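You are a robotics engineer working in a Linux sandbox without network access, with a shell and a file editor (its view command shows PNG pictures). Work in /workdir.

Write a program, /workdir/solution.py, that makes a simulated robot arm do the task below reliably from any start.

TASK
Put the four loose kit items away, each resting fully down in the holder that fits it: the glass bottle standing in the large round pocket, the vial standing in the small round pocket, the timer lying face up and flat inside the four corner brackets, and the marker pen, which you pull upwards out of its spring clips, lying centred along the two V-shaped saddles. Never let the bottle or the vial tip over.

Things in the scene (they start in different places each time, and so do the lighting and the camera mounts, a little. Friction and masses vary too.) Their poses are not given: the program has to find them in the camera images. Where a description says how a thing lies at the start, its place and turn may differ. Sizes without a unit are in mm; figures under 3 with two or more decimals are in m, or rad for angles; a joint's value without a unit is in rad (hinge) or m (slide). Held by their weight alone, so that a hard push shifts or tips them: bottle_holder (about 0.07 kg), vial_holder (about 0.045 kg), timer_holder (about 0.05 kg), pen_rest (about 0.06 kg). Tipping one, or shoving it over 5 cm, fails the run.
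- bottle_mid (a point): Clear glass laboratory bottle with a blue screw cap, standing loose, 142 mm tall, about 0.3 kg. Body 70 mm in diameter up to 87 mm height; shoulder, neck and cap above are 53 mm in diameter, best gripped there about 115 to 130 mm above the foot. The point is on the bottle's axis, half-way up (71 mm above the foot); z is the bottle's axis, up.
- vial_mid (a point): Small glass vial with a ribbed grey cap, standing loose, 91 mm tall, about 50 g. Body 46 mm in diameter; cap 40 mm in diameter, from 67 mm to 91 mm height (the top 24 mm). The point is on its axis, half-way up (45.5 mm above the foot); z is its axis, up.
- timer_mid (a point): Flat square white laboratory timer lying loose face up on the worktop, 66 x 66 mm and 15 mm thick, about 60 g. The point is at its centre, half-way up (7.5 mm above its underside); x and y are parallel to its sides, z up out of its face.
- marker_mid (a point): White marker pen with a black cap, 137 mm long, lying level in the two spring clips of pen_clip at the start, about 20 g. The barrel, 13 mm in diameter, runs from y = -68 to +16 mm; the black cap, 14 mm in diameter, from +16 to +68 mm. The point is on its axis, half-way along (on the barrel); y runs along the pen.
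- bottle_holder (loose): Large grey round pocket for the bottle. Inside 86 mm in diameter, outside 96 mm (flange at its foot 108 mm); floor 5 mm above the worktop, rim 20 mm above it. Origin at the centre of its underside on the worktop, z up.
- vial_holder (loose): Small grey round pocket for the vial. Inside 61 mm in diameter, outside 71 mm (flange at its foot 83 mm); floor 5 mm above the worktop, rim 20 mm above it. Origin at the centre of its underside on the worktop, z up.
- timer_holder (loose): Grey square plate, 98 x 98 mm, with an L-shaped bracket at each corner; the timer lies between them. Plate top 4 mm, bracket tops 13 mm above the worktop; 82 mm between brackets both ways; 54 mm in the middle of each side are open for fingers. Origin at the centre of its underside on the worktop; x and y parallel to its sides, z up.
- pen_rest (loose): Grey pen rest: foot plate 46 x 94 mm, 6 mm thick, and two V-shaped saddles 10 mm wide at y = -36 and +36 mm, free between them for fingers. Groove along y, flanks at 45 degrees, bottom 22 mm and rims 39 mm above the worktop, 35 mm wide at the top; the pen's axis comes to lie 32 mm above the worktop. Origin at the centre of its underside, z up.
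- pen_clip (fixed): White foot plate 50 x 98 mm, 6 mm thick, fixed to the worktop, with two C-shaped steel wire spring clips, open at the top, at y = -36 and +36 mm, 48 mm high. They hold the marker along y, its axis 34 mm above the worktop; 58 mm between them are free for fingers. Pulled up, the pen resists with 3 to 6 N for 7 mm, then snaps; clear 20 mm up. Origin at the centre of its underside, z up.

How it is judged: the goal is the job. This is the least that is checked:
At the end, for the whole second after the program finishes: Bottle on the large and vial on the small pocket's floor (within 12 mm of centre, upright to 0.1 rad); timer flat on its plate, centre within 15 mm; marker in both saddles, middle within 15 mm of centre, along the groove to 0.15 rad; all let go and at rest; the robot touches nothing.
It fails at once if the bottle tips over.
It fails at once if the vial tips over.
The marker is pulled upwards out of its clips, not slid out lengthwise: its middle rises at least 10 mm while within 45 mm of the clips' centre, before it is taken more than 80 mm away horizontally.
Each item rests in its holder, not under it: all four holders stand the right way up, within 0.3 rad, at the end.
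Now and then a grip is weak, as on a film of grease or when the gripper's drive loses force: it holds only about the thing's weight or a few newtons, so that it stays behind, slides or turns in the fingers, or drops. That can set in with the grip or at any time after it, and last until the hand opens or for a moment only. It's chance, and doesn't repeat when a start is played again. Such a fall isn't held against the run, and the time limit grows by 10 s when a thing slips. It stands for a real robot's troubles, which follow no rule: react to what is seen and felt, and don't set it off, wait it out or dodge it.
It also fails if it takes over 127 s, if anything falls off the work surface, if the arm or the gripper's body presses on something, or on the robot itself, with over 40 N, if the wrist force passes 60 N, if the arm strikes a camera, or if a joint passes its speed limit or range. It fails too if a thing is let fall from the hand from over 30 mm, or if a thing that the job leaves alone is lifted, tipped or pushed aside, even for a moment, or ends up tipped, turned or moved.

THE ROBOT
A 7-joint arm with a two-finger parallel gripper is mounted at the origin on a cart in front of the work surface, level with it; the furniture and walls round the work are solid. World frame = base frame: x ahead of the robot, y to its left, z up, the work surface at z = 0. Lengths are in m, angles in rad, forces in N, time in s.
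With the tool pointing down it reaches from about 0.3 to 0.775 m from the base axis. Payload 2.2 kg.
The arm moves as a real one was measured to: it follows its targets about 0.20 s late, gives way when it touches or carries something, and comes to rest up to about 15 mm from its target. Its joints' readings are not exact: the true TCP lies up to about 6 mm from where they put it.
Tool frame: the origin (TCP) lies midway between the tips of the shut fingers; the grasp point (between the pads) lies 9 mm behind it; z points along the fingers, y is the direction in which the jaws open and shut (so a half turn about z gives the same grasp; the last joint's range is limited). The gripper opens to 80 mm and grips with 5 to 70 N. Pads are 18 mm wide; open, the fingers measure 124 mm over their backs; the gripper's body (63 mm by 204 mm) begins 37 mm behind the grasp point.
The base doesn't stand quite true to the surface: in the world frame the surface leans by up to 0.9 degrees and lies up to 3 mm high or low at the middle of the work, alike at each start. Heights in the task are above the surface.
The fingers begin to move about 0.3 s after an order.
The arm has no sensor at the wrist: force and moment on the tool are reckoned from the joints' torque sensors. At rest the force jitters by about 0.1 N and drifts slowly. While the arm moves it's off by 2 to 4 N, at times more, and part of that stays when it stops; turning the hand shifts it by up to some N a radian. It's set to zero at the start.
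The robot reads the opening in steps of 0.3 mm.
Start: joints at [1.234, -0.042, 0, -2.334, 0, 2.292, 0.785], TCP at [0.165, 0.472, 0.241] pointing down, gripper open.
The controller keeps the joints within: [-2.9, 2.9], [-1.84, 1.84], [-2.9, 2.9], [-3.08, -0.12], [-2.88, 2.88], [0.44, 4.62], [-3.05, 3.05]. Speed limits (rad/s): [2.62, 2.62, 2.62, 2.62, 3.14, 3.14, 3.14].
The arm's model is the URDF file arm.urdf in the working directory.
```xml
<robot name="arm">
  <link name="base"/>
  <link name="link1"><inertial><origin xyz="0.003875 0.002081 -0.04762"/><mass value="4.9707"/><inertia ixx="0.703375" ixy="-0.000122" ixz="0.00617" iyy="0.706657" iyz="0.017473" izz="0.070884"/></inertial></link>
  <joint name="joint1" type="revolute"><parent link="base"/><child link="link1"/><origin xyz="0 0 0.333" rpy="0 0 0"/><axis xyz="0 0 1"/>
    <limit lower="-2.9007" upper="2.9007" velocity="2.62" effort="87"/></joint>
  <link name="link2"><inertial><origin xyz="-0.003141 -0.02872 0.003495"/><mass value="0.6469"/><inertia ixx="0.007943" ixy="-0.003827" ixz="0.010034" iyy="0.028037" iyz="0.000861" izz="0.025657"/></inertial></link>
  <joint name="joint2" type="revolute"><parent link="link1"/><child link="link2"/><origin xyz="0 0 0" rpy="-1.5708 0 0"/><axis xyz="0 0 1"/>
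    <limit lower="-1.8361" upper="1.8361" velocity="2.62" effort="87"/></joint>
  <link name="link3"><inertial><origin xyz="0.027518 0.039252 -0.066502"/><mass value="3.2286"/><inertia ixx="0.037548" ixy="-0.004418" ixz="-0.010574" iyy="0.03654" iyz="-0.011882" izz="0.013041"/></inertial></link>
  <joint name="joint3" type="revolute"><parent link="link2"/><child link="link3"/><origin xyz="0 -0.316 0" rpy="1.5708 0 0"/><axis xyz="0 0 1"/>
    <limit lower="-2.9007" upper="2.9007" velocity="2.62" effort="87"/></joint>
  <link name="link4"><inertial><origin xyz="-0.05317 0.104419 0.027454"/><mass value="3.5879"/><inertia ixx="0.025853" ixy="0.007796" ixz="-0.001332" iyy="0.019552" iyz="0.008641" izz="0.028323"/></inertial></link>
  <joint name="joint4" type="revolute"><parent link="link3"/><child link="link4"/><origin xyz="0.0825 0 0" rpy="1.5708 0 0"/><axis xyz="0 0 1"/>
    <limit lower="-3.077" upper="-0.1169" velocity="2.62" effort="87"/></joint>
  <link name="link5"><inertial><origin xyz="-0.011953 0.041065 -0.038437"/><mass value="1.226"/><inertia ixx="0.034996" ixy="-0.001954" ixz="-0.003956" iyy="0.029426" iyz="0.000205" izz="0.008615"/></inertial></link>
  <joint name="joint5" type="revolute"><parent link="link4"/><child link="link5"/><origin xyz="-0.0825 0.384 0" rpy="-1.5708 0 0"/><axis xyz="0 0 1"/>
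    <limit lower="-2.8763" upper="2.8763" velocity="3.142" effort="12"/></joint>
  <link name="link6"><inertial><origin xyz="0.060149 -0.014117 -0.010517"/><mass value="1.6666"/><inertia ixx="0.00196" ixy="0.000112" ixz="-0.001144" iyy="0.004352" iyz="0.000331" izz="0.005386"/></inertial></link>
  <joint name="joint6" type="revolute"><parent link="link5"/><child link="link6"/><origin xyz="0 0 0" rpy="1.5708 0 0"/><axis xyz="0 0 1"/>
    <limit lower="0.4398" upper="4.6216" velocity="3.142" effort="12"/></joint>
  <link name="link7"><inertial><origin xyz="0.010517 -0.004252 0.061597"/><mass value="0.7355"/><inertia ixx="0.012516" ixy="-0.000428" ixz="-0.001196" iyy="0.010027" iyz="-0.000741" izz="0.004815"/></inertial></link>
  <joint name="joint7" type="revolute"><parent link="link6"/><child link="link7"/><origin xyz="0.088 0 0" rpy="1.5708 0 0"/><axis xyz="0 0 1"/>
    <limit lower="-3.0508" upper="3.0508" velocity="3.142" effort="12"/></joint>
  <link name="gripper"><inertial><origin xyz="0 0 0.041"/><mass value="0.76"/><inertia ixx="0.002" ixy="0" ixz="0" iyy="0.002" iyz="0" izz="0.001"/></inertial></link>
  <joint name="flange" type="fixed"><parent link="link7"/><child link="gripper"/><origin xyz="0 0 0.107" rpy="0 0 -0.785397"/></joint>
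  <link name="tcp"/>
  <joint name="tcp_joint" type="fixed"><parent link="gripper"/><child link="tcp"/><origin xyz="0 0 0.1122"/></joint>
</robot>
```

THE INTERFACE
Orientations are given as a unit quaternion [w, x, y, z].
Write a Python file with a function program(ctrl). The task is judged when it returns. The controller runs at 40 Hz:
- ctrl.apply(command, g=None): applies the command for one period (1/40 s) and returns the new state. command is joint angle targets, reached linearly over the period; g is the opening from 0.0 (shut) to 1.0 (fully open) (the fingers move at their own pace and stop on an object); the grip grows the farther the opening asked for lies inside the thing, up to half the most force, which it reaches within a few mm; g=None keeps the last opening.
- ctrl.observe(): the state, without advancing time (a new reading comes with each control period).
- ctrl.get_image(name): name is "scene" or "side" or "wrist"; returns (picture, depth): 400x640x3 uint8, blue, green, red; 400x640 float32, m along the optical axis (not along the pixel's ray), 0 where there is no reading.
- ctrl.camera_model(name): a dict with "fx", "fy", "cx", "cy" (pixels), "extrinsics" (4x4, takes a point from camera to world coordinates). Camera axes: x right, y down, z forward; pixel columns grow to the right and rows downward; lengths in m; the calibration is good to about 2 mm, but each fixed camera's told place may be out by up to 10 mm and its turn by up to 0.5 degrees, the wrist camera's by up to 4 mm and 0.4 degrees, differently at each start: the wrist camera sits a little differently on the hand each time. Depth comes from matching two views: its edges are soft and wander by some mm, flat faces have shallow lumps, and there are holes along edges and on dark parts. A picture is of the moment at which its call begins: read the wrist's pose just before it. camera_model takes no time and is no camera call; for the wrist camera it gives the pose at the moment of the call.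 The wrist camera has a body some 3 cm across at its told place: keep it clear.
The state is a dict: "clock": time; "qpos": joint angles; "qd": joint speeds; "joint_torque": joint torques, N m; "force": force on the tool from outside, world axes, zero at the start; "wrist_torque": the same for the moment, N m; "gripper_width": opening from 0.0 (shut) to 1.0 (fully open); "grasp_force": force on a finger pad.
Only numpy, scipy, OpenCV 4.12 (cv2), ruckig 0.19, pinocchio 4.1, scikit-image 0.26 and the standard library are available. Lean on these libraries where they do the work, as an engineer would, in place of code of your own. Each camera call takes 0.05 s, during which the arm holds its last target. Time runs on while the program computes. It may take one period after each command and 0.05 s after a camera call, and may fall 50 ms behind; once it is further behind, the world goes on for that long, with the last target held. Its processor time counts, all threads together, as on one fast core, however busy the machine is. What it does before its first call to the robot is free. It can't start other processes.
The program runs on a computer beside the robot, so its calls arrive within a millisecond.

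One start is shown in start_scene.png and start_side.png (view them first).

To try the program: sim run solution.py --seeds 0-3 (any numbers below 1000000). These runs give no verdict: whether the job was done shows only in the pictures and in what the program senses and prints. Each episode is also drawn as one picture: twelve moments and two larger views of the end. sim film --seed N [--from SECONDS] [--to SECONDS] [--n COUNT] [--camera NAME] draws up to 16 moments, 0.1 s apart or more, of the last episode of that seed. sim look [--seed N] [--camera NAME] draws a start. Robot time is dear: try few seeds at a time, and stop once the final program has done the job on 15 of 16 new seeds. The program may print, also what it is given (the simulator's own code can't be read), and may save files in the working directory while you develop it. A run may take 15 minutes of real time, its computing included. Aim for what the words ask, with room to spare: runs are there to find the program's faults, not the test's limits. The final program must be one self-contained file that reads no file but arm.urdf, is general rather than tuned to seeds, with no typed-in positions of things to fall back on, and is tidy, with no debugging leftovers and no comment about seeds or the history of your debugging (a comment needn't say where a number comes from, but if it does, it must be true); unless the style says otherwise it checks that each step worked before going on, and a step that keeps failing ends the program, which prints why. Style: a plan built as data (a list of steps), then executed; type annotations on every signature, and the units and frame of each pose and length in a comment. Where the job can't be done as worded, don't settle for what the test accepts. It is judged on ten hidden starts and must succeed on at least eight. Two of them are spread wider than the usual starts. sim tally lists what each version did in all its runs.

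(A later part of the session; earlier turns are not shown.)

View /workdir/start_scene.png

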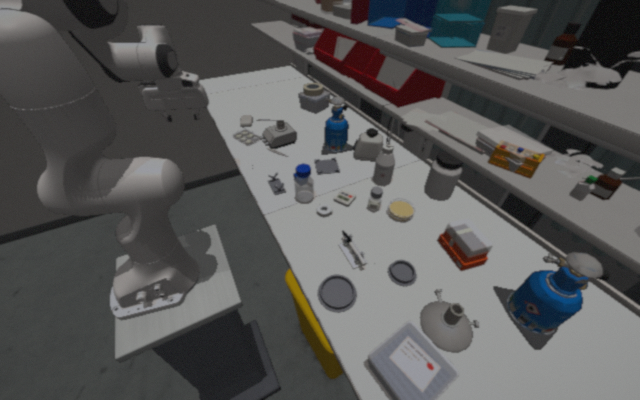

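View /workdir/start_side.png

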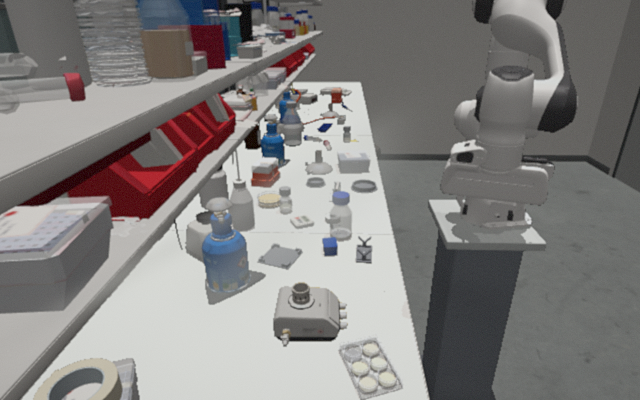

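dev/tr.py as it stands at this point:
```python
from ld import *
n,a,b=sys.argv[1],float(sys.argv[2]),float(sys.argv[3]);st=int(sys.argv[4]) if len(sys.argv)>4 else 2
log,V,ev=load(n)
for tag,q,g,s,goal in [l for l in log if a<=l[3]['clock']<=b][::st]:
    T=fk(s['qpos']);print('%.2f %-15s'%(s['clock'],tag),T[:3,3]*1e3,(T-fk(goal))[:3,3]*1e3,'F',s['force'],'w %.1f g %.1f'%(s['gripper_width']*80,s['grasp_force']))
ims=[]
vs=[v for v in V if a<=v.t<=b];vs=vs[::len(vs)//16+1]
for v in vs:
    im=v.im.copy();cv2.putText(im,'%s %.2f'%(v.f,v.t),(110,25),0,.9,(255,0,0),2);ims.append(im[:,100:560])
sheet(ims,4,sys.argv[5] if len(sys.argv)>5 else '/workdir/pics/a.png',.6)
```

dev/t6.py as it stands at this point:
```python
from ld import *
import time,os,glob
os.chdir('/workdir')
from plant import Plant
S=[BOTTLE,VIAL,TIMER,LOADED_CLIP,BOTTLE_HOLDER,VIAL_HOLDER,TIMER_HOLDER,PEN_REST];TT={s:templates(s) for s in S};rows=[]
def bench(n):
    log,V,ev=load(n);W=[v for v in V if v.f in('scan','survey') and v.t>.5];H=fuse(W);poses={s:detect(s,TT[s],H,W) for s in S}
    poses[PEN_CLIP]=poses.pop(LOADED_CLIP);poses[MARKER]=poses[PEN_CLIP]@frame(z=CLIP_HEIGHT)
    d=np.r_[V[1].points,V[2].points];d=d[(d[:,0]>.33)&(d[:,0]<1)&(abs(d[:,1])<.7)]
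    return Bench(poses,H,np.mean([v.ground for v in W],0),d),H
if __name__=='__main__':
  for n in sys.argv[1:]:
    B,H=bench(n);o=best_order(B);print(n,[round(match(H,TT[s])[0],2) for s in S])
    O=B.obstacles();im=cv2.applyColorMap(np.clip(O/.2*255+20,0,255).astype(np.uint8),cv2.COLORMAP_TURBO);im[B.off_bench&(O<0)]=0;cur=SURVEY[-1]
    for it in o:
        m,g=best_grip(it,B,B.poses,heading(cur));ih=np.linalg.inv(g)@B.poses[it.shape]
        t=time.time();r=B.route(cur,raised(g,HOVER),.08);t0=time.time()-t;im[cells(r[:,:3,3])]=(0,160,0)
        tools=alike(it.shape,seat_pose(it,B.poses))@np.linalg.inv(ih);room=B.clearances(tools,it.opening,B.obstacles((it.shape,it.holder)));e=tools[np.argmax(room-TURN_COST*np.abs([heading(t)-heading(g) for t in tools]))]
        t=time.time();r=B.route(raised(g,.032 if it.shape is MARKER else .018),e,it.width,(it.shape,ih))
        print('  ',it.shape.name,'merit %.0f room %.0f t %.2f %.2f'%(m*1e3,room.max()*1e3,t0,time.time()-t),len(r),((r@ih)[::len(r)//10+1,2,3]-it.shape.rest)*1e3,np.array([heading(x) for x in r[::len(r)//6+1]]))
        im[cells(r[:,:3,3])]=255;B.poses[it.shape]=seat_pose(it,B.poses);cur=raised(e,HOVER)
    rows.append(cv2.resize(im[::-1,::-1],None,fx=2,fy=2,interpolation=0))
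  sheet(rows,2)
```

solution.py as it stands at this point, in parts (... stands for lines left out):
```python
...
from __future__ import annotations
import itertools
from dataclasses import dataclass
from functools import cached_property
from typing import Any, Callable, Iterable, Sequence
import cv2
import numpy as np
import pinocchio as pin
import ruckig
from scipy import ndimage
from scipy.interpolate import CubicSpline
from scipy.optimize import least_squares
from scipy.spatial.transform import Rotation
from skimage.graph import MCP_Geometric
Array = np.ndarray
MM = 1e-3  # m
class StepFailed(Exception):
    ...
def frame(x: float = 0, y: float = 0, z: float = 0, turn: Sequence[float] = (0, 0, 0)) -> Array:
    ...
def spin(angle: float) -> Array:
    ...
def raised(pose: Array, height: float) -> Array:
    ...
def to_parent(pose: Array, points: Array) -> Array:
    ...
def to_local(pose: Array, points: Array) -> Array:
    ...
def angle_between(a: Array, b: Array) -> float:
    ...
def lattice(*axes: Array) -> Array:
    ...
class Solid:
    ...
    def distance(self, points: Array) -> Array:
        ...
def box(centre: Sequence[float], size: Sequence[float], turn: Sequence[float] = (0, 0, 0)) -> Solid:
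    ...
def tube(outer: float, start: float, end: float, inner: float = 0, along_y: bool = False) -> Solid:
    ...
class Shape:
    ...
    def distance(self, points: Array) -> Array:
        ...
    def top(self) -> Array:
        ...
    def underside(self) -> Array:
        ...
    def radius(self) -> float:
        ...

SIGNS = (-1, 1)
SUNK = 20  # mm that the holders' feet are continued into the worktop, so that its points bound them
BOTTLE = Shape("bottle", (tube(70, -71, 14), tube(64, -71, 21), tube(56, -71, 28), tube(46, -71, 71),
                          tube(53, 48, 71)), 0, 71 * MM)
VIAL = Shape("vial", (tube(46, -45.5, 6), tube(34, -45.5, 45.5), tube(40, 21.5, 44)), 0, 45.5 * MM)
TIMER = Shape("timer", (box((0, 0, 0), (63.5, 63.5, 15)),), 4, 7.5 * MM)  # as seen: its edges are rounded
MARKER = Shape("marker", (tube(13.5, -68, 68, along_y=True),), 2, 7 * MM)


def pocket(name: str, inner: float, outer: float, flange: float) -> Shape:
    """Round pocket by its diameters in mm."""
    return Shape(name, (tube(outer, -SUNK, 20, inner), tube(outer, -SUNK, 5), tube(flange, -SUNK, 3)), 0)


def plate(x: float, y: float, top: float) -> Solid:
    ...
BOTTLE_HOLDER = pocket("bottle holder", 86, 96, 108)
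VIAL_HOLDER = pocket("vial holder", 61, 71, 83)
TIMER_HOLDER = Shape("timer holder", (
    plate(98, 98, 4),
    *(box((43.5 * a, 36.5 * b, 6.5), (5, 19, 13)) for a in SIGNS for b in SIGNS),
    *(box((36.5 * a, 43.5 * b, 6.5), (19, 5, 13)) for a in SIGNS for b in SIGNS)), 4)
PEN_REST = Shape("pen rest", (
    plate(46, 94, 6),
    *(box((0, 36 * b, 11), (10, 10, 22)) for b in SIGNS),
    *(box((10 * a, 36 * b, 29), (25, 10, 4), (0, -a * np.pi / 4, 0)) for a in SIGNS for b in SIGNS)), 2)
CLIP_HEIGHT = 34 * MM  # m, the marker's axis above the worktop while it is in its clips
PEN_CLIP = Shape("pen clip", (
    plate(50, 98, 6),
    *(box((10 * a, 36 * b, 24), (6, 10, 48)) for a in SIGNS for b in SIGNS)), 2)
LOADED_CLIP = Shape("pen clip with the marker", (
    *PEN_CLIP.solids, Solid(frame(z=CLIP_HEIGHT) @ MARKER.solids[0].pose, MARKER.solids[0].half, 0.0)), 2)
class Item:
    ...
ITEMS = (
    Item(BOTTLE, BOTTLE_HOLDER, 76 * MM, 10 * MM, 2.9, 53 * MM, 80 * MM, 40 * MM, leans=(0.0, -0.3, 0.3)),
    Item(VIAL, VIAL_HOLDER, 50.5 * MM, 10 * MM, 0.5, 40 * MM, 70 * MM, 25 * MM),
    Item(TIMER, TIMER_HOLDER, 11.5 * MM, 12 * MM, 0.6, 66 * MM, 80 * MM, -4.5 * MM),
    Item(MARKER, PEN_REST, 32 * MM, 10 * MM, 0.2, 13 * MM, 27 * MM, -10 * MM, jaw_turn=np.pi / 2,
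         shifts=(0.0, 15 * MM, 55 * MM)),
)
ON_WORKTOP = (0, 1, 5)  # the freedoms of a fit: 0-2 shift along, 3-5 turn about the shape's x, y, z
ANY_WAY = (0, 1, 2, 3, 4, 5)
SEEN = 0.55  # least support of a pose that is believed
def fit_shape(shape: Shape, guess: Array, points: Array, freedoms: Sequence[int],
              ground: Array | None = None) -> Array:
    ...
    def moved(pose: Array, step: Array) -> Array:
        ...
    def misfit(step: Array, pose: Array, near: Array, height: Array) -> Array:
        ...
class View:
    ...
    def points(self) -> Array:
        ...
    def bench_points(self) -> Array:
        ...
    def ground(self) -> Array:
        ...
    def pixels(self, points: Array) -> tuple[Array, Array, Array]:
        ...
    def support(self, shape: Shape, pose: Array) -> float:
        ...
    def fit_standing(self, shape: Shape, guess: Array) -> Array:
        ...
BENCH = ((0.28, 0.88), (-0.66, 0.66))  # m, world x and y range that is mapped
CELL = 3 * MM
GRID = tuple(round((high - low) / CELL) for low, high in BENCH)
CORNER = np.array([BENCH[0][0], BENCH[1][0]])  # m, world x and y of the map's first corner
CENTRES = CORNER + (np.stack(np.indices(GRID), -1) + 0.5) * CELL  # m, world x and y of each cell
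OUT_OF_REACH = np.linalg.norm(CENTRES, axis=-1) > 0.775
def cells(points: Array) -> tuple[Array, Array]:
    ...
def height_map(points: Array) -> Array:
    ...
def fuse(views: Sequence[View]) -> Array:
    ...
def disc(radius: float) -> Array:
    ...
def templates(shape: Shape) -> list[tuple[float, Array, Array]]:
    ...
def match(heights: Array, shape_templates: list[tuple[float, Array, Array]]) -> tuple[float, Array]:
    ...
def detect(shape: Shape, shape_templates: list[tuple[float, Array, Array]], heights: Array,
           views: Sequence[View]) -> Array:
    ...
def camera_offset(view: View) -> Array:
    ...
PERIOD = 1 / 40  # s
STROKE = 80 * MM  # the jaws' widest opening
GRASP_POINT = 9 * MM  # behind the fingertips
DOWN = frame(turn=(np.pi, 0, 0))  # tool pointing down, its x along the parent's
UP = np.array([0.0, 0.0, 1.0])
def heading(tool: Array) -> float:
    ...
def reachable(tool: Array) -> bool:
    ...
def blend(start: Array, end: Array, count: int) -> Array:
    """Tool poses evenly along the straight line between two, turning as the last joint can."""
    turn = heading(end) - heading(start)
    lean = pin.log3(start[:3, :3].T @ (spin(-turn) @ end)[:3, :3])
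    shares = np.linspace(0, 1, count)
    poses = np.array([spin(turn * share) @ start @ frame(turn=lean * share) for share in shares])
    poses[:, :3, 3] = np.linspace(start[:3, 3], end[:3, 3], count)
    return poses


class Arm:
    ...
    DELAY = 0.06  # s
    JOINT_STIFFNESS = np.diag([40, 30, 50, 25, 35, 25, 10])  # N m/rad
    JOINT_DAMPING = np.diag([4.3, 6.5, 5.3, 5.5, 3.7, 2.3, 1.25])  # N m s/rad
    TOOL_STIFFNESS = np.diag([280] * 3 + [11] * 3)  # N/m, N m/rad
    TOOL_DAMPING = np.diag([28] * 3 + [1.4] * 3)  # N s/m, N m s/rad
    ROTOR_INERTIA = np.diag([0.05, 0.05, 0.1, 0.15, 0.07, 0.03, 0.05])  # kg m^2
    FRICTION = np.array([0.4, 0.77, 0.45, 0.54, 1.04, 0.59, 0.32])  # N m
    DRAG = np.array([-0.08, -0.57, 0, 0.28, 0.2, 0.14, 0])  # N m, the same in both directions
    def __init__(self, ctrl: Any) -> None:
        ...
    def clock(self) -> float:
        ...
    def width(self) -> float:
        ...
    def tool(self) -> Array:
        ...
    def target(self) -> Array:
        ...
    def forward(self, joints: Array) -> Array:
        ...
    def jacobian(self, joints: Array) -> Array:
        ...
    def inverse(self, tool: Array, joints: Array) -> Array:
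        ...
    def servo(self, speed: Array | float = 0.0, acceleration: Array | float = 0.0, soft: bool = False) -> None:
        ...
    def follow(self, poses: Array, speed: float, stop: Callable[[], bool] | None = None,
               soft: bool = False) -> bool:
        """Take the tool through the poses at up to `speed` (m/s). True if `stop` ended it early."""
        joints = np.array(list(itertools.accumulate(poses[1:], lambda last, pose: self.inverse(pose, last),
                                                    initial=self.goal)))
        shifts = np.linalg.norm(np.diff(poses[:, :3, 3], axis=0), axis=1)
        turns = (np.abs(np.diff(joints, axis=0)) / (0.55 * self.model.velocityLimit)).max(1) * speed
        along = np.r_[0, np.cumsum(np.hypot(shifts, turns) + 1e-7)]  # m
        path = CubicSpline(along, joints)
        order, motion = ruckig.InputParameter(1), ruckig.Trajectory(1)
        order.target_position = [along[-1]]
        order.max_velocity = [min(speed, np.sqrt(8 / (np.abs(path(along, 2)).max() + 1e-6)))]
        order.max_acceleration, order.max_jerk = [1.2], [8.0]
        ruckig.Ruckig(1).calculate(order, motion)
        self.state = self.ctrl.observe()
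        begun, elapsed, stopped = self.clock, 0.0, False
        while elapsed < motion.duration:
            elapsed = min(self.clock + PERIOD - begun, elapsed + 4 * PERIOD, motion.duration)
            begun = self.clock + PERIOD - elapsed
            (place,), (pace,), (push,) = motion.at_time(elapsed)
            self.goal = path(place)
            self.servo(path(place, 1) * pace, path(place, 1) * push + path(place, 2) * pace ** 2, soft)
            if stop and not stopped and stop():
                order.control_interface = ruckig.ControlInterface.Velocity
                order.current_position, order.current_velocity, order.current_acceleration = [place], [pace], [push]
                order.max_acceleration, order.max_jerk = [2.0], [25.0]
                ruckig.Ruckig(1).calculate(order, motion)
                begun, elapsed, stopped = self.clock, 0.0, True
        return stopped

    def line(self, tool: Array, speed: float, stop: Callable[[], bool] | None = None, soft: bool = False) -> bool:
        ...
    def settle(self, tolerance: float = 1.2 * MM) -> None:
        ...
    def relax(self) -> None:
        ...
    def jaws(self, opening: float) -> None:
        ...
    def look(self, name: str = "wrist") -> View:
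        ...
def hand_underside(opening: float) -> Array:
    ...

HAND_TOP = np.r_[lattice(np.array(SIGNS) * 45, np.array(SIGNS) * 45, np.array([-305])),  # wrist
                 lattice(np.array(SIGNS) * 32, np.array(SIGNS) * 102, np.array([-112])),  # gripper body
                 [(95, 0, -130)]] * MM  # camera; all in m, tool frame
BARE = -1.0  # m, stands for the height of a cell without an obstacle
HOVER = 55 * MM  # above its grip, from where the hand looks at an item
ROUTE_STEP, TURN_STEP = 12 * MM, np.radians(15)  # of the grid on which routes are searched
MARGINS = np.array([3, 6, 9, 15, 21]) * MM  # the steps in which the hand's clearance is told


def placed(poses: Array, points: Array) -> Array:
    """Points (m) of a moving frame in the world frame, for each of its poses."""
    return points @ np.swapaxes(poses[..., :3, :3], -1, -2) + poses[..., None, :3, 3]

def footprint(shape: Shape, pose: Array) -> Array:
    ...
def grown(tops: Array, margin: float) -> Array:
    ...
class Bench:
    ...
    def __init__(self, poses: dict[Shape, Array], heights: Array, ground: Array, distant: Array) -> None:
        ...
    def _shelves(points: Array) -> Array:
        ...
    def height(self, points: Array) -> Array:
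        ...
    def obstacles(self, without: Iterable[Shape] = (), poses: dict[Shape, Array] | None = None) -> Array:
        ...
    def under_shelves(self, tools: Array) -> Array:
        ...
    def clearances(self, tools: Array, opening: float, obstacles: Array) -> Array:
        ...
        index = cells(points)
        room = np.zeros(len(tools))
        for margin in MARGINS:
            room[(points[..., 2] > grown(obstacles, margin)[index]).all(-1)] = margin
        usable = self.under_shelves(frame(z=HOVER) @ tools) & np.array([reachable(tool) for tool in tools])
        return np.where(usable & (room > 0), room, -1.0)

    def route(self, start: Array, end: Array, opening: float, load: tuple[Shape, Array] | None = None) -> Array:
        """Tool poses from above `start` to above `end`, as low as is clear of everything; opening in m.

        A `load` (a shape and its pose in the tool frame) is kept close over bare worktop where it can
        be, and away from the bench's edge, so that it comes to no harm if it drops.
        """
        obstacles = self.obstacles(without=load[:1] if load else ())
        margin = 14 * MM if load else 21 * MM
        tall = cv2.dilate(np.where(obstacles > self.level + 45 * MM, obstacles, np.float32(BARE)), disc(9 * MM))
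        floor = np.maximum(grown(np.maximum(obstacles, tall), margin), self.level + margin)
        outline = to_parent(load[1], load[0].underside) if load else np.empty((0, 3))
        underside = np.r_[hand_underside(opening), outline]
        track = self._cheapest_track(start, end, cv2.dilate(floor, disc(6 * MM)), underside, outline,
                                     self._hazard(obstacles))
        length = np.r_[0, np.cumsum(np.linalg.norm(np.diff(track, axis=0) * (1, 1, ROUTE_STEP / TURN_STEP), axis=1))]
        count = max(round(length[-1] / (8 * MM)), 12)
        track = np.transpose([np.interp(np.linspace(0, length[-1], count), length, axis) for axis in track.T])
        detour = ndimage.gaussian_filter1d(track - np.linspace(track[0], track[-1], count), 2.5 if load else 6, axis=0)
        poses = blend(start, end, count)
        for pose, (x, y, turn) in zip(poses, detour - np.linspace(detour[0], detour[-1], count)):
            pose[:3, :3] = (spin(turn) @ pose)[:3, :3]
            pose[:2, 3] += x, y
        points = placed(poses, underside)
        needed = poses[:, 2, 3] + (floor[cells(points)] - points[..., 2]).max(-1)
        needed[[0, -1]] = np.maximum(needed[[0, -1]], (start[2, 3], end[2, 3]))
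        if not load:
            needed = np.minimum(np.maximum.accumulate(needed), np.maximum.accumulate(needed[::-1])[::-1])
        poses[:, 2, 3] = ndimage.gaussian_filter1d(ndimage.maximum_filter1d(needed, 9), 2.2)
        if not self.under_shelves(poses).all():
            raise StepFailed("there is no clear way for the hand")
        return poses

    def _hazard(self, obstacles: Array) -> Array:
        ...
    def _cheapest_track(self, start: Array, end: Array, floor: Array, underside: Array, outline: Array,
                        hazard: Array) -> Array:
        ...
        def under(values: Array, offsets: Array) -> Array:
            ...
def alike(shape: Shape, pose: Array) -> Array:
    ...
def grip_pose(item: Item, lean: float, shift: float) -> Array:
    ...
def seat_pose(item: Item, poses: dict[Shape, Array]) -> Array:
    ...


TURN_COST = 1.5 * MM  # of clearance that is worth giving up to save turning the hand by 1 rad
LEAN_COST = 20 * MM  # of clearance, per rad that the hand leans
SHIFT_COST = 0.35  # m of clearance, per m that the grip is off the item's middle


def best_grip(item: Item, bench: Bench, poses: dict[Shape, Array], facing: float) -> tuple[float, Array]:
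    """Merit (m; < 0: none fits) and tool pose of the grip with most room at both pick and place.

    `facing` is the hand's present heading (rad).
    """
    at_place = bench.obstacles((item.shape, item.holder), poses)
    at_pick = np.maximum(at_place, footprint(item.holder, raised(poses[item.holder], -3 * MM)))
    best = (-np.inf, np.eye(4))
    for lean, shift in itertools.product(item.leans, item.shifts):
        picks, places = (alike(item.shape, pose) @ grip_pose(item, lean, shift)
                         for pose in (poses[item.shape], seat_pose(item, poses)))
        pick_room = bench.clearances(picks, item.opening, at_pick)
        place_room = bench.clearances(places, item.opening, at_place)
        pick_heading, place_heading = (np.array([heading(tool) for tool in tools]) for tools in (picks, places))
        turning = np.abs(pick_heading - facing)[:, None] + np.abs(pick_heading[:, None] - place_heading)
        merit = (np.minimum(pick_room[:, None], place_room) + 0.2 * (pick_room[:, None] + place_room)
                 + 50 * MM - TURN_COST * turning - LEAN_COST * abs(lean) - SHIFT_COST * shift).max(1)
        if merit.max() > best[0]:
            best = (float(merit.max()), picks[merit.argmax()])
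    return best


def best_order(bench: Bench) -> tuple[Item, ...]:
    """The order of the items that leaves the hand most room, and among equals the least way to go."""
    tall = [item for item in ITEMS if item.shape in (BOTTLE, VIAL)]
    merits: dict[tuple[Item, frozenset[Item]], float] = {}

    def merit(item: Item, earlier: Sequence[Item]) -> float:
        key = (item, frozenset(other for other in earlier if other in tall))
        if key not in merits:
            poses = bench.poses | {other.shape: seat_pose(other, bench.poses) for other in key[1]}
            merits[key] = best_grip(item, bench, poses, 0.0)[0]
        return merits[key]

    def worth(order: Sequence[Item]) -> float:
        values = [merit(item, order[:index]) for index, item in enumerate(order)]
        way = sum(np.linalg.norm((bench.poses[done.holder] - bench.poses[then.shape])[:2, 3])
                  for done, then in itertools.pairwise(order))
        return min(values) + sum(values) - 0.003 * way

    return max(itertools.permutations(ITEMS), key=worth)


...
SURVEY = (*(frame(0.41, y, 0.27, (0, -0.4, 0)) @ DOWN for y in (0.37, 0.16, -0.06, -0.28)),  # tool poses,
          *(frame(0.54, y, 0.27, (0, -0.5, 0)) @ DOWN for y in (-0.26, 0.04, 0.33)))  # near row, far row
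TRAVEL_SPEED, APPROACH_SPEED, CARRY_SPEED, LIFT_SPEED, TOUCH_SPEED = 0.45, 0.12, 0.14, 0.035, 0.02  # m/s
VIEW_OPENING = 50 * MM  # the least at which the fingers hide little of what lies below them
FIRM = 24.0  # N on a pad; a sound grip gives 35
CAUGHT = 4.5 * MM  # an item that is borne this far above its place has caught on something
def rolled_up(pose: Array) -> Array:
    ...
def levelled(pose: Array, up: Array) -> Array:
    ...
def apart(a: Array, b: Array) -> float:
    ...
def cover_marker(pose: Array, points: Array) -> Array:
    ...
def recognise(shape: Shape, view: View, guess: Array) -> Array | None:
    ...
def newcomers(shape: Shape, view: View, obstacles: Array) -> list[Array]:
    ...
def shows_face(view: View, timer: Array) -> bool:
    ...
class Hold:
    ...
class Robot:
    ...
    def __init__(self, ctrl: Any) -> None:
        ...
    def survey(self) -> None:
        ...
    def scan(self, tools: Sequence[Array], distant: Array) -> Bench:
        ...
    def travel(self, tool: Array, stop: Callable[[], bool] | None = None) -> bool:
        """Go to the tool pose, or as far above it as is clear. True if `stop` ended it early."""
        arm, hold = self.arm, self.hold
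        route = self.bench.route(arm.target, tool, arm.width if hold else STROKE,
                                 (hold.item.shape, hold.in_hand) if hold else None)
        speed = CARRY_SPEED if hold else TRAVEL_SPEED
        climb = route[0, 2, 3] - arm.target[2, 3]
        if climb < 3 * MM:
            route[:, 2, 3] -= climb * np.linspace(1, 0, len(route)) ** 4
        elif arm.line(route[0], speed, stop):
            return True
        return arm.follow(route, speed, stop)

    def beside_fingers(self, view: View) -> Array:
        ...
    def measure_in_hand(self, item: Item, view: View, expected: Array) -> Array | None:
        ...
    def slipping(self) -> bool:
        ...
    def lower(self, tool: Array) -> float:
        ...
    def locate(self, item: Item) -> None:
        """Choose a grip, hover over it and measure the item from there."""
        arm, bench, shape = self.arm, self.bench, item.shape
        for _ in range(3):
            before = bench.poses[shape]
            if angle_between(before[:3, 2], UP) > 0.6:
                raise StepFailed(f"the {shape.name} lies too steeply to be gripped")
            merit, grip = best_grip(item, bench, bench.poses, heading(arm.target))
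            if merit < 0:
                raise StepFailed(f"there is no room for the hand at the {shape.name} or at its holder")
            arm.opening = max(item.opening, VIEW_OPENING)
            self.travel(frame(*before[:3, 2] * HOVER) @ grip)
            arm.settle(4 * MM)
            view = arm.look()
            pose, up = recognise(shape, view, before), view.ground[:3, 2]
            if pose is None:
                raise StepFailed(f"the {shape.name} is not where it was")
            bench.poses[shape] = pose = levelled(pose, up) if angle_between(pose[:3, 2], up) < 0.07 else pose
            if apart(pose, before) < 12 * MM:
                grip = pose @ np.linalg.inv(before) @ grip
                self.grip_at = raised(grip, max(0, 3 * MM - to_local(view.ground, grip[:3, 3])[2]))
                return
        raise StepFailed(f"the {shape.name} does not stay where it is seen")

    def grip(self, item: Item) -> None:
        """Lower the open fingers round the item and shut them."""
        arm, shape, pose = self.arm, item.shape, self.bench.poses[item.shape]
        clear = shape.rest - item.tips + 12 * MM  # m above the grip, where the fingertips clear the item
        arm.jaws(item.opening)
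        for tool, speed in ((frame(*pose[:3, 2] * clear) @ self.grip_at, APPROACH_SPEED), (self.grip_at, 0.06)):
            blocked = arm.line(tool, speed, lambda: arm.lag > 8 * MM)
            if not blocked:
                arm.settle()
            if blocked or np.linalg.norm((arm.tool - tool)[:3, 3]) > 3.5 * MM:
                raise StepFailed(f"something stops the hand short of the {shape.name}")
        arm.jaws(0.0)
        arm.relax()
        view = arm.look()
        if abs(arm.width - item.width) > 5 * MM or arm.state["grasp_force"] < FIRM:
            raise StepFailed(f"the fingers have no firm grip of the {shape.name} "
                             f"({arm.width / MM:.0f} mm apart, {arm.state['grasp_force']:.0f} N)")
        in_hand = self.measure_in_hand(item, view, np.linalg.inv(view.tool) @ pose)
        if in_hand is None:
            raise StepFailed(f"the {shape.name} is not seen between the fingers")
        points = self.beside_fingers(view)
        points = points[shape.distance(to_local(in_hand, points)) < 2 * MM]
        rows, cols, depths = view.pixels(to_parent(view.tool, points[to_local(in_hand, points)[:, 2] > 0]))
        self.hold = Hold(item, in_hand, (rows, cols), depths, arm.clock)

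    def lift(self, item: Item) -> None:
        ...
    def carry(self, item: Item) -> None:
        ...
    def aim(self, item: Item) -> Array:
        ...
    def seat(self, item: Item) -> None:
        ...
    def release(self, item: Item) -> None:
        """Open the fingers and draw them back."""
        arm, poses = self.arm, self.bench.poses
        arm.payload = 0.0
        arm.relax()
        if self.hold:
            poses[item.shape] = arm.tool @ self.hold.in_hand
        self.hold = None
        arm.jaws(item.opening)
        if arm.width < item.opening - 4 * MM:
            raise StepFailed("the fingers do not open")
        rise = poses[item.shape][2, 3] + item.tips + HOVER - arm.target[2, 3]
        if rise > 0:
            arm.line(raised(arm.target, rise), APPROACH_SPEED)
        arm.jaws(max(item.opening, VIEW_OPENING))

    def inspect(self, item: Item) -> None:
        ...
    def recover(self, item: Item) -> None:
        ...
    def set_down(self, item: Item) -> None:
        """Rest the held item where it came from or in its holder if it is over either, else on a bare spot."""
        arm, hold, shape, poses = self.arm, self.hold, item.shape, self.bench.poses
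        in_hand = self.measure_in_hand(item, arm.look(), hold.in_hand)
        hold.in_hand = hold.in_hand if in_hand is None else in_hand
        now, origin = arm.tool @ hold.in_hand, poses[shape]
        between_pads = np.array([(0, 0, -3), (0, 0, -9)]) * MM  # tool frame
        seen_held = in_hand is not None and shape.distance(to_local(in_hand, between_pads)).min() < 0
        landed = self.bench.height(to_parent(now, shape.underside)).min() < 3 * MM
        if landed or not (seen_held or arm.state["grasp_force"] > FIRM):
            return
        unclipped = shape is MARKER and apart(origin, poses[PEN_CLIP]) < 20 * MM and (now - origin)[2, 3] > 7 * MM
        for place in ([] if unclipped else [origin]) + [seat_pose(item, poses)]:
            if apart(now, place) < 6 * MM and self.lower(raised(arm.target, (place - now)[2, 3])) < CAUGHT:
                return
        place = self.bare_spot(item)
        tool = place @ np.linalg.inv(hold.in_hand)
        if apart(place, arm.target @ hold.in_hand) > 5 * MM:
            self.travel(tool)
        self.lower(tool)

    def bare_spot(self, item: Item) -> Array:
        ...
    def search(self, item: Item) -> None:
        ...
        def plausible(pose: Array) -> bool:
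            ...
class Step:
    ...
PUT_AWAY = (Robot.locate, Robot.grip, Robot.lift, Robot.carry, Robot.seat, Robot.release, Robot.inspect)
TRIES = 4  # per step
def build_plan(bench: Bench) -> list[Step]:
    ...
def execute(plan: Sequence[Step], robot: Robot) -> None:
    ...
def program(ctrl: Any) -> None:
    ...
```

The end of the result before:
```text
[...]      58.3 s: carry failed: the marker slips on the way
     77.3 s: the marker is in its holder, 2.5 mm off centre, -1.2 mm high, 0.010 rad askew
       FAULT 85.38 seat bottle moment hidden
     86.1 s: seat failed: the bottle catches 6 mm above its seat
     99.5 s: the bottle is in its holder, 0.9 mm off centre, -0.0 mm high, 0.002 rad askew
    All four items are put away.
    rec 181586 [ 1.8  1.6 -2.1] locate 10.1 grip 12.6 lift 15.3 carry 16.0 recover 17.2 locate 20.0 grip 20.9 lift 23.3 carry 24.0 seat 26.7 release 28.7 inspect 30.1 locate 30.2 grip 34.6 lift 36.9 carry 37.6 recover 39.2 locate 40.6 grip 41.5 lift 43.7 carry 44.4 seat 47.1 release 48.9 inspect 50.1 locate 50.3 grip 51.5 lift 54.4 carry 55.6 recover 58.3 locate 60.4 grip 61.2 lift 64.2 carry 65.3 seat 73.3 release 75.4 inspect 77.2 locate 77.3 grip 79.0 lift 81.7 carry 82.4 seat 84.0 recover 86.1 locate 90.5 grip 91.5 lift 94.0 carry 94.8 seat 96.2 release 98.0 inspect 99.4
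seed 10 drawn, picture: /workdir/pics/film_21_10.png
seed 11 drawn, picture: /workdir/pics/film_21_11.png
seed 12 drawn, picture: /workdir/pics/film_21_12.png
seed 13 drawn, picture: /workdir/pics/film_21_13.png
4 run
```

```bash
cd /workdir; python3 dev/tr.py 165851 49.6 51 3 /workdir/pics/b.png; python3 dev/tr.py 165851 102.5 104.8 3 /workdir/pics/a.png;  python3 dev/tr.py 165851 57.8 76 20 /workdir/pics/b.png; sim film --seed 10 --from 102.6 --to 104.6 --n 12 --camera wrist
```

```text
49.62 grip marker     [427.8 219.9   2.8] [-0.2  0.3  0.3] F [ 0.6 -0.1  0.2] w 26.9 g 0.0
49.69 grip marker     [427.9 219.8   2.8] [-0.2  0.3  0.3] F [ 0.3 -0.3  0.2] w 26.9 g 0.0
49.77 grip marker     [427.9 219.7   2.8] [-0.1  0.2  0.3] F [ 0.4 -0.2  0.3] w 26.9 g 0.0
49.84 grip marker     [428.  219.6   2.8] [-0.1  0.1  0.3] F [0.3 0.1 0.4] w 26.9 g 0.0
49.92 grip marker     [428.  219.7   2.8] [-0.1  0.1  0.3] F [0.6 0.1 0.1] w 26.9 g 0.0
49.99 grip marker     [428.  219.7   2.8] [-0.1  0.1  0.3] F [0.4 0.1 0.2] w 26.9 g 0.0
50.07 grip marker     [428.  219.7   2.8] [-0.1  0.2  0.3] F [0.4 0.  0.3] w 22.9 g 0.0
50.14 grip marker     [428.  219.7   2.8] [-0.1  0.2  0.3] F [0.4 0.2 0.1] w 16.2 g 0.0
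50.22 grip marker     [428.  219.7   2.8] [-0.1  0.1  0.3] F [0.3 0.2 0.1] w 12.1 g 35.0
50.29 grip marker     [428.  219.7   2.8] [-0.1  0.1  0.3] F [ 0.3  0.2 -0.1] w 12.1 g 35.0
50.48 lift marker     [428.  219.6   2.8] [ 0.  -0.  -0.1] F [0.4 0.1 0.2] w 12.7 g 8.6
50.65 recover marker  [428.  219.7   2.8] [ 0. -0.  0.] F [0.5 0.5 0.1] w 12.7 g 8.5
50.73 recover marker  [428.  219.7   2.8] [-0. -0.  0.] F [0.3 0.3 0.1] w 12.7 g 8.5
50.80 recover marker  [428.  219.7   2.8] [ 0. -0. -0.] F [0.5 0.2 0. ] w 12.7 g 8.5
50.88 recover marker  [428.  219.7   2.8] [ 0. -0. -0.] F [ 0.5  0.4 -0. ] w 12.7 g 8.5
50.95 recover marker  [428.  219.7   2.8] [ 0. -0. -0.] F [ 0.4  0.2 -0. ] w 16.7 g 0.0
102.50 carry vial      [ 416.1 -152.1  115.4] [-0.6 -7.4  1.3] F [ 1.1 -2.4  0.2] w 38.8 g 35.0
102.58 carry vial      [ 416.  -144.8  113.8] [-0.7 -7.3  2.4] F [ 1.3 -3.4 -0.4] w 38.8 g 35.0
102.70 carry vial      [ 415.3 -132.7  108.9] [-1.3 -5.9  4. ] F [ 1.1 -1.6 -1.6] w 38.8 g 35.0
102.78 carry vial      [ 415.2 -126.6  105.2] [-1.3 -5.7  4.7] F [ 0.9 -2.5  0. ] w 40.1 g 35.0
102.90 carry vial      [ 415.7 -116.8   98.4] [-0.7 -5.5  4.8] F [ 1.8 -2.1  0.8] w 41.2 g 35.0
102.97 carry vial      [ 415.9 -111.3   94.8] [-0.5 -5.8  4.4] F [ 1.4 -2.4  0.3] w 41.2 g 35.0
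103.10 carry vial      [ 416.1 -101.    89.9] [-0.3 -1.1  1.7] F [ 1.2 -2.1 -0.3] w 41.2 g 35.0
103.17 carry vial      [416.1 -96.   88.4] [-0.3  2.4  0.7] F [ 0.4 -0.8 -0.6] w 41.2 g 35.0
103.53 recover vial    [415.7 -98.2  88.5] [-0.6  0.2  0.9] F [ 2.  -2.4  0.6] w 41.2 g 35.0
103.60 recover vial    [415.6 -98.2  88.2] [-0.6  0.1  2.8] F [ 1.5 -2.1  1. ] w 41.2 g 35.0
103.67 recover vial    [415.7 -98.2  85.8] [-0.3 -0.   4.6] F [ 1.1 -3.1  0.3] w 41.2 g 35.0
103.75 recover vial    [415.6 -98.3  81.5] [-0.2 -0.2  4.2] F [ 1.3 -2.4  1. ] w 41.2 g 35.0
103.83 recover vial    [415.8 -98.3  77.8] [ 0.  -0.3  1.8] F [ 0.1 -2.3 -0.4] w 41.2 g 35.0
103.90 recover vial    [416.1 -98.3  76.7] [ 0.3 -0.3  0.8] F [ 0.3 -2.3 -0.1] w 41.2 g 35.0
103.97 recover vial    [416.  -98.3  76.6] [ 0.3 -0.3  1.7] F [ 0.8 -2.5  0.5] w 41.2 g 35.0
104.05 recover vial    [415.4 -98.1  75.1] [-0.3 -0.1  1.7] F [ 1.  -2.7 -0.4] w 41.2 g 35.0
104.12 recover vial    [414.9 -98.   73.1] [-0.8 -0.   1.2] F [ 1.4 -2.1 -0.3] w 41.2 g 35.0
104.20 recover vial    [414.7 -98.   71.4] [-1.1 -0.   1. ] F [ 1.1 -2.6 -0.8] w 41.2 g 35.0
104.28 recover vial    [414.5 -98.   69.8] [-1.3  0.   0.9] F [ 1.1 -2.4 -0.3] w 41.2 g 35.0
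104.35 recover vial    [414.3 -97.9  68.4] [-1.5  0.1  1. ] F [ 1.2 -2.  -0. ] w 41.2 g 35.0
104.42 recover vial    [414.1 -97.9  67.1] [-1.7  0.1  1.2] F [ 1.5 -1.7  0.3] w 41.2 g 35.0
104.50 recover vial    [414.  -97.9  65.7] [-1.8  0.1  1.3] F [ 1.1 -2.1  0.4] w 41.2 g 35.0
104.58 recover vial    [413.9 -97.9  64.3] [-1.8  0.1  1.4] F [ 1.5 -2.3  0.2] w 41.2 g 35.0
104.65 recover vial    [414.  -97.9  62.9] [-1.8  0.1  1.5] F [ 0.9 -2.3  0.4] w 41.2 g 35.0
104.72 recover vial    [414.  -98.   61.4] [-1.8  0.1  1.5] F [ 0.1 -2.2  0.4] w 41.2 g 35.0
104.80 recover vial    [414.  -98.   59.8] [-1.7  0.   0.9] F [ 0.5 -2.3  0.4] w 41.2 g 35.0
57.90 carry marker    [427.  220.4  34.5] [ 0.5 -0.4 -0.3] F [-0.3  0.7 -0.7] w 12.1 g 35.0
58.55 carry marker    [426.  219.   64.5] [-1.2  2.1  0.3] F [-0.4  1.2 -0.3] w 12.1 g 35.0
59.20 carry marker    [412.3 185.1  44.3] [1.6 4.4 1.4] F [ 0.1 -0.  -1.2] w 12.1 g 35.0
59.85 carry marker    [391.7 151.1  60.6] [ 2.4  4.5 -1.5] F [ 0.2  0.2 -1.1] w 12.1 g 35.0
60.50 carry marker    [381.6 116.8  62. ] [-0.8  2.9  1.5] F [-0.8  1.1  0.1] w 12.1 g 35.0
61.15 carry marker    [381.   82.8  43.8] [-1.   4.5  1.9] F [-0.4 -0.1 -0.5] w 12.1 g 35.0
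61.80 carry marker    [383.1  38.5  39.3] [-1.7  4.1  0.2] F [ 0.2 -0.8 -1.1] w 12.1 g 35.0
62.45 carry marker    [398.    2.7  34.8] [-3.4  3.6  2.2] F [-0.2 -1.  -0.9] w 12.1 g 35.0
63.10 carry marker    [413.6 -38.2  22.4] [-1.2  4.4  0.7] F [-0.8 -0.4 -0.2] w 12.1 g 35.0
63.75 carry marker    [418.1 -83.8  20.8] [-0.6  4.5 -0.1] F [-0.8 -0.   0.1] w 12.1 g 35.0
64.40 carry marker    [ 432.  -125.4   31.9] [-1.8  3.6 -2.5] F [-1.6 -1.5  0.2] w 12.1 g 35.0
65.05 carry marker    [ 456.9 -156.5   37.5] [-3.5  2.7  0. ] F [-1.1 -0.8 -1.3] w 12.1 g 35.0
65.70 carry marker    [ 488.4 -174.7   34.5] [-4.5  1.2  1.4] F [-0.2 -2.   0.1] w 12.1 g 35.0
66.40 carry marker    [ 530.1 -191.    26. ] [-4.2  3.6  0.1] F [ 0.  -1.9 -0.4] w 12.1 g 35.0
67.05 carry marker    [ 565.  -216.7   36.5] [-3.5  3.5 -1.6] F [ 0.9 -1.8  0.1] w 12.1 g 35.0
67.70 carry marker    [ 595.6 -240.2   43.3] [-2.8  1.1  0. ] F [-0.2 -1.7  0.1] w 12.1 g 35.0
68.35 carry marker    [ 615.8 -227.3   42.9] [-1.5 -4.2  0.3] F [-0.8 -1.9  0. ] w 12.1 g 35.0
69.00 carry marker    [ 617.3 -185.2   40.4] [ 3.5 -4.7 -5.1] F [-0.5 -1.2 -1.4] w 12.1 g 35.0
69.65 carry marker    [ 611.8 -161.3   80.6] [ 1.6 -2.2 -5.2] F [ 0.1 -2.8 -0.6] w 12.1 g 35.0
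70.35 carry marker    [ 612.9 -144.3  128.1] [-0.4 -1.6 -4.6] F [ 0.1 -1.3 -0. ] w 12.1 g 35.0
71.00 carry marker    [ 626.2 -123.4  163.6] [-5.6 -1.9 -1.2] F [-1.3 -0.7  0.3] w 12.1 g 35.0
71.70 seat marker     [ 641.5 -116.5  165.4] [-2.3  2.  -0. ] F [-0.7 -1.  -0.1] w 12.1 g 35.0
72.40 seat marker     [ 645.9 -123.1  165.4] [ 1.1 -1.4 -0.1] F [-0.3  0.2 -0.4] w 12.1 g 35.0
72.90 seat marker     [ 645.3 -123.   164.9] [ 0.5 -1.2 -0.5] F [-0.7 -0.5  0.1] w 12.1 g 35.0
73.40 seat marker     [ 643.7 -122.1  144. ] [-1.1 -0.4  4.7] F [-0.9 -1.  -0.2] w 12.1 g 35.0
73.90 seat marker     [ 644.5 -122.2  113. ] [-0.2 -0.5  3.7] F [-0.4 -0.8  0.8] w 12.1 g 35.0
74.40 seat marker     [ 643.4 -121.8   82.9] [-1.4 -0.1  3.5] F [ 0.  -0.5 -0.4] w 12.1 g 35.0
74.90 seat marker     [ 643.4 -121.6   53.5] [-1.4  0.1  4. ] F [-0.7 -1.8 -0.6] w 12.1 g 35.0
75.40 seat marker     [ 644.4 -121.7   37.6] [-0.3  0.   1.3] F [-1.1 -0.7  0.6] w 12.1 g 35.0
75.90 seat marker     [ 645.3 -121.8   32.7] [ 0.6 -0.1  5.4] F [-2.2  0.   5.5] w 12.1 g 35.0
picture: /workdir/pics/part_0_10.png
```

View /workdir/pics/part_0_10.png

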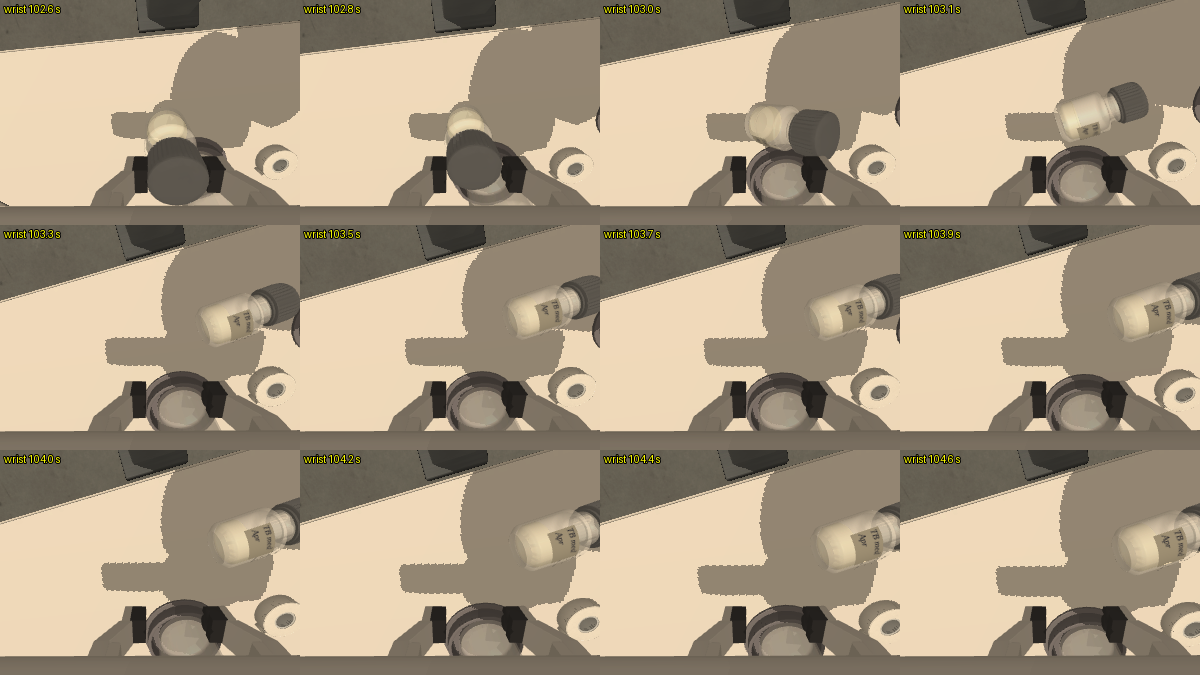

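```bash
cd /workdir; python3 - <<'E'
s=open('solution.py').read()
def R(a,b):
    global s
    assert s.count(a)==1,(a,s.count(a));s=s.replace(a,b)
def B(a,b,new):
    global s
    i=s.index(a);j=s.index(b,i);s=s[:i]+new+s[j:]
B('        along = np.r_[0, np.cumsum(np.hypot(shifts','        order, motion','''        steps = np.hypot(shifts, turns) + 1e-7  # m
        along = np.r_[0, np.cumsum(steps)]
        bends = np.abs(CubicSpline(along, joints)(along[1:] - steps / 2, 2)).max(1)  # rad/m^2
        stretch = ndimage.maximum_filter1d(np.maximum(speed * np.sqrt(bends / 6), 1), 7)  # slower through the bends
        along = np.r_[0, np.cumsum(steps * ndimage.gaussian_filter1d(stretch, 2))]
        path = CubicSpline(along, joints)
''')
R('np.sqrt(8 / (np.abs(path(along, 2))','np.sqrt(10 / (np.abs(path(along, 2))')
B('    def route(','        track = self._cheapest','''    def route(self, start: Array, end: Array, opening: float, obstacles: Array,
              load: tuple[Shape, Array] | None = None) -> Array:
        """Tool poses from above `start` to above `end`, as low as clears the obstacles (m, world z).

        The jaws are at `opening` (m). A `load` (a shape and its pose in the tool frame) is kept close
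        over bare worktop where it can be, and away from the bench's edge, in case it drops.
        """
        tall = np.where(obstacles > self.level + 45 * MM, obstacles, np.float32(BARE))
        roomy = (14 * MM if load else 21 * MM, 9 * MM)
        for margin, berth in (roomy, (12 * MM, 0.0)):  # m from everything, and on top of that from tall things
            floor = grown(np.maximum(obstacles, cv2.dilate(tall, disc(berth))), margin)
            poses = self._route_over(np.maximum(floor, self.level + margin), start, end, opening, obstacles, load)
            if self.under_shelves(poses).all():
                return poses
        raise StepFailed("there is no clear way for the hand")

    def _route_over(self, floor: Array, start: Array, end: Array, opening: float, obstacles: Array,
                    load: tuple[Shape, Array] | None) -> Array:
        """As `route`, with hand and load above the `floor` map (m, world z)."""
        outline = to_parent(load[1], load[0].underside) if load else np.empty((0, 3))
        underside = np.r_[hand_underside(opening), outline]
''')
R('''        if not self.under_shelves(poses).all():
            raise StepFailed("there is no clear way for the hand")
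        return poses
''','''        return poses
''')
R('MARGINS = np.array([3, 6, 9, 15, 21])','MARGINS = np.array([3, 6, 9, 15, 24])')
R('''facing: float) -> tuple[float, Array]:
    """Merit (m; < 0: none fits) and tool pose of the grip with most room at both pick and place.
''','''facing: float) -> tuple[float, Array, Array]:
    """The grip with most room: its merit (m; < 0: none fits) and the tool poses at pick and at place.
''')
R('''    best = (-np.inf, np.eye(4))
    for lean''','''    best = (-np.inf, np.eye(4), np.eye(4))
    for lean''')
R('''SHIFT_COST * shift).max(1)
        if merit.max() > best[0]:
            best = (float(merit.max()), picks[merit.argmax()])
''','''SHIFT_COST * shift)
        pick, place = np.unravel_index(merit.argmax(), merit.shape)
        if merit[pick, place] > best[0]:
            best = (float(merit[pick, place]), picks[pick], places[place])
''')
B('def best_order(','    def worth(','''def prospect(item: Item, bench: Bench, poses: dict[Shape, Array]) -> float:
    """Merit (m) of moving the item with the parts at `poses`: room for the hand, and a low carry."""
    merit, pick, place = best_grip(item, bench, poses, 0.0)
    if merit < 0:
        return merit
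    in_hand = np.linalg.inv(pick) @ poses[item.shape]
    try:
        route = bench.route(pick, place, item.width, bench.obstacles((item.shape,), poses), (item.shape, in_hand))
    except StepFailed:
        return -1.0
    path = (route @ in_hand)[:, :3, 3]
    flight = (bench.height(path[1:]) - item.shape.rest) @ np.linalg.norm(np.diff(path, axis=0), axis=1)  # m^2
    return merit - (1.5 if item.shape in TALL else 0.4) * flight


def best_order(bench: Bench) -> tuple[Item, ...]:
    """The order of the items with the best prospects, and among equals the least way to go."""
    merits: dict[tuple[Item, frozenset[Item]], float] = {}

    def merit(item: Item, earlier: Sequence[Item]) -> float:
        """The item's prospect (m); of the earlier ones only the tall change it much."""
        key = (item, frozenset(other for other in earlier if other.shape in TALL))
        if key not in merits:
            moved = {other.shape: seat_pose(other, bench.poses) for other in key[1]}
            merits[key] = prospect(item, bench, bench.poses | moved)
        return merits[key]

''')
R('''    def worth(order: Sequence[Item]) -> float:
''','''    def worth(order: Sequence[Item]) -> float:
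        """Merit (m) of the whole order."""
''')
R('''MARKER = Shape("marker", (tube(13.5, -68, 68, along_y=True),), 2, 7 * MM)
''','''MARKER = Shape("marker", (tube(13.5, -68, 68, along_y=True),), 2, 7 * MM)
TALL = (BOTTLE, VIAL)
''')
R('merit, grip = best_grip(item, bench, bench.poses','merit, grip, _ = best_grip(item, bench, bench.poses')
R('''        route = self.bench.route(arm.target, tool, arm.width if hold else STROKE,
''','''        obstacles = self.bench.obstacles(without=(hold.item.shape,) if hold else ())
        route = self.bench.route(arm.target, tool, arm.width if hold else STROKE, obstacles,
''')
R('''        in_hand = self.measure_in_hand(item, arm.look(), hold.in_hand)
        hold.in_hand = hold.in_hand if''','''        arm.relax()
        in_hand = self.measure_in_hand(item, arm.look(), hold.in_hand)
        hold.in_hand = hold.in_hand if''')
R('''        if apart(place, arm.target @ hold.in_hand) > 5 * MM:
''','''        if apart(place, arm.target @ hold.in_hand) > 5 * MM:
            arm.payload = item.weight
''')
open('solution.py','w').write(s)
t=open('dev/t6.py').read()
t=t.replace("m,g=best_grip","m,g,_=best_grip").replace("raised(g,HOVER),.08)","raised(g,HOVER),.08,B.obstacles())").replace("e,it.width,(it","e,it.width,B.obstacles((it.shape,)),(it").replace("o=best_order(B);print(n,","t=time.time();o=best_order(B);print(n,round(time.time()-t,1),")
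t=t.replace("        im[cells(r[:,:3,3])]=255;","""        arm=Arm(Plant());arm.goal=arm.inverse(r[0],arm.inverse(frame(.5,0,.2)@DOWN,arm.goal)) if 0 else arm.goal
        for p in blend(arm.target,r[0],10):arm.goal=arm.inverse(p,arm.goal)
        arm.ctrl.q=arm.goal.copy();arm.ctrl.h=[(-1,arm.goal),(0,arm.goal)];arm.past=[(-1,arm.goal),(0,arm.goal)];arm.follow(r,CARRY_SPEED);print('       carry time %.1f'%arm.clock)
        im[cells(r[:,:3,3])]=255;""")
open('dev/t6.py','w').write(t)
E
OMP_NUM_THREADS=1 python3 dev/t6.py 165446 165851 194485 166305 181586| cut -c1-110
```

```text
165446 1.7 [0.13, 0.07, 0.08, 0.19, 0.16, 0.2, 0.12, 0.17]
   vial merit 84 room 24 t 0.03 0.12 96 [23.2 17.  16.6 24.2 30.6 18.4 31.7 34.3 29.  37.1] [ 0.  -0.2 -0.2 -0
       carry time 5.6
   bottle merit 84 room 24 t 0.03 0.09 25 [19.1 18.3 19.1 28.4 35.5 36.6 36.7 36.8 36.8] [0. 0. 0. 0. 0.]
       carry time 1.7
   timer merit 81 room 24 t 0.03 0.10 27 [22.3 21.4 19.9 24.1 30.7 32.4 32.5 32.5 32.4] [-0.   0.5  1.1  1.4  
       carry time 2.1
   marker merit 72 room 24 t 0.03 0.10 97 [71.6 71.6 40.8 42.  34.8 21.9 20.2 19.3 38.3 57.1] [1.3 1.8 1.5 2. 
       carry time 6.0
165851 2.2 [0.08, 0.11, 0.06, 0.16, 0.15, 0.16, 0.16, 0.18]
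   timer merit 78 room 24 t 0.05 0.11 107 [23.5 32.4 37.5 37.9 35.6 36.7 25.9 20.3 26.6 30.9] [1.8 2.9 3.  3. 
       carry time 6.6
   marker merit 65 room 24 t 0.06 0.18 125 [ 65.4  64.6  38.3  30.8  17.6  17.2  21.   19.6  40.5 119.1] [ 1. 
       carry time 8.2
   vial merit 84 room 24 t 0.03 0.09 62 [22.9 14.8 13.6 13.9 14.2 14.4 15.  30.8 35.7] [-1.6 -1.6 -1.6 -1.6 -1
       carry time 3.8
   bottle merit 84 room 24 t 0.03 0.08 24 [57.1 57.1 56.7 53.8 45.9 40.6 39.7 39.4] [-1.6 -1.6 -1.6 -1.6 -1.6]
       carry time 1.6
194485 1.5 [0.09, 0.09, 0.06, 0.21, 0.13, 0.13, 0.13, 0.27]
   vial merit 84 room 24 t 0.03 0.11 93 [19.9 12.8 14.  32.3 31.2 21.3 43.2 44.2 28.4 33.1] [0.  0.  0.4 0.8 0
       carry time 5.6
   marker merit 71 room 24 t 0.04 0.08 24 [66.3 66.3 66.2 66.1 65.6 63.9 62.7 62.5] [-1.4 -1.4 -1.4 -1.4 -1.4]
       carry time 1.5
   bottle merit 83 room 24 t 0.03 0.10 29 [21.  19.1 15.  16.3 27.7 36.6 37.9 38.  38.1 38.1] [-1.3 -1.3 -1.3 
       carry time 1.9
   timer merit 81 room 24 t 0.04 0.10 68 [23.1 16.4 15.6 15.7 16.1 32.  35.  35.  34.3 28.8] [-0.1 -0.   0.2  
       carry time 4.0
166305 1.9 [0.08, 0.12, 0.05, 0.36, 0.18, 0.18, 0.18, 0.17]
   bottle merit 84 room 24 t 0.03 0.10 22 [22.4 25.7 33.1 36.4 36.7 36.7 36.4 36.2] [-0. -0. -0. -0. -0. -0.]
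       carry time 1.5
   vial merit 84 room 24 t 0.03 0.12 120 [17.7 16.8 18.  18.  17.8 17.7 16.8 17.7 25.4 41.7] [-0.  -0.  -0.  -
       carry time 6.9
   timer merit 82 room 24 t 0.03 0.10 24 [22.6 23.  27.  31.3 32.3 32.7 32.9 33. ] [0.6 1.  1.2 1.3 1.3]
       carry time 1.7
   marker merit 65 room 24 t 0.03 0.09 71 [71.5 69.9 30.7 23.7 21.  20.9 22.9 37.6 59. ] [1.4 1.5 1.6 1.4 1.  
       carry time 4.3
181586 1.7 [0.07, 0.13, 0.06, 0.23, 0.17, 0.13, 0.17, 0.22]
   marker merit 70 room 24 t 0.04 0.10 98 [66.7 66.6 50.9 50.4 29.2 18.4 18.4 18.4 19.7 60.4] [1.7 1.4 1.4 1.6
       carry time 5.8
   bottle merit 77 room 24 t 0.03 0.09 23 [24.1 26.2 34.5 40.9 41.9 42.  42.1 42.1] [1.8 1.8 1.8 1.8 1.8 1.8]
       carry time 1.5
   vial merit 84 room 24 t 0.03 0.09 42 [23.7 21.  18.8 18.7 18.7 22.  38.2 40.6 40.5] [1.8 1.8 1.8 1.8 1.8 1.
       carry time 2.7
   timer merit 68 room 15 t 0.05 0.12 38 [22.1 21.  19.2 19.3 30.5 46.6 48.3 48.2 45.3 34.3] [3.4 2.8 2.  1.6 
       carry time 2.7
```

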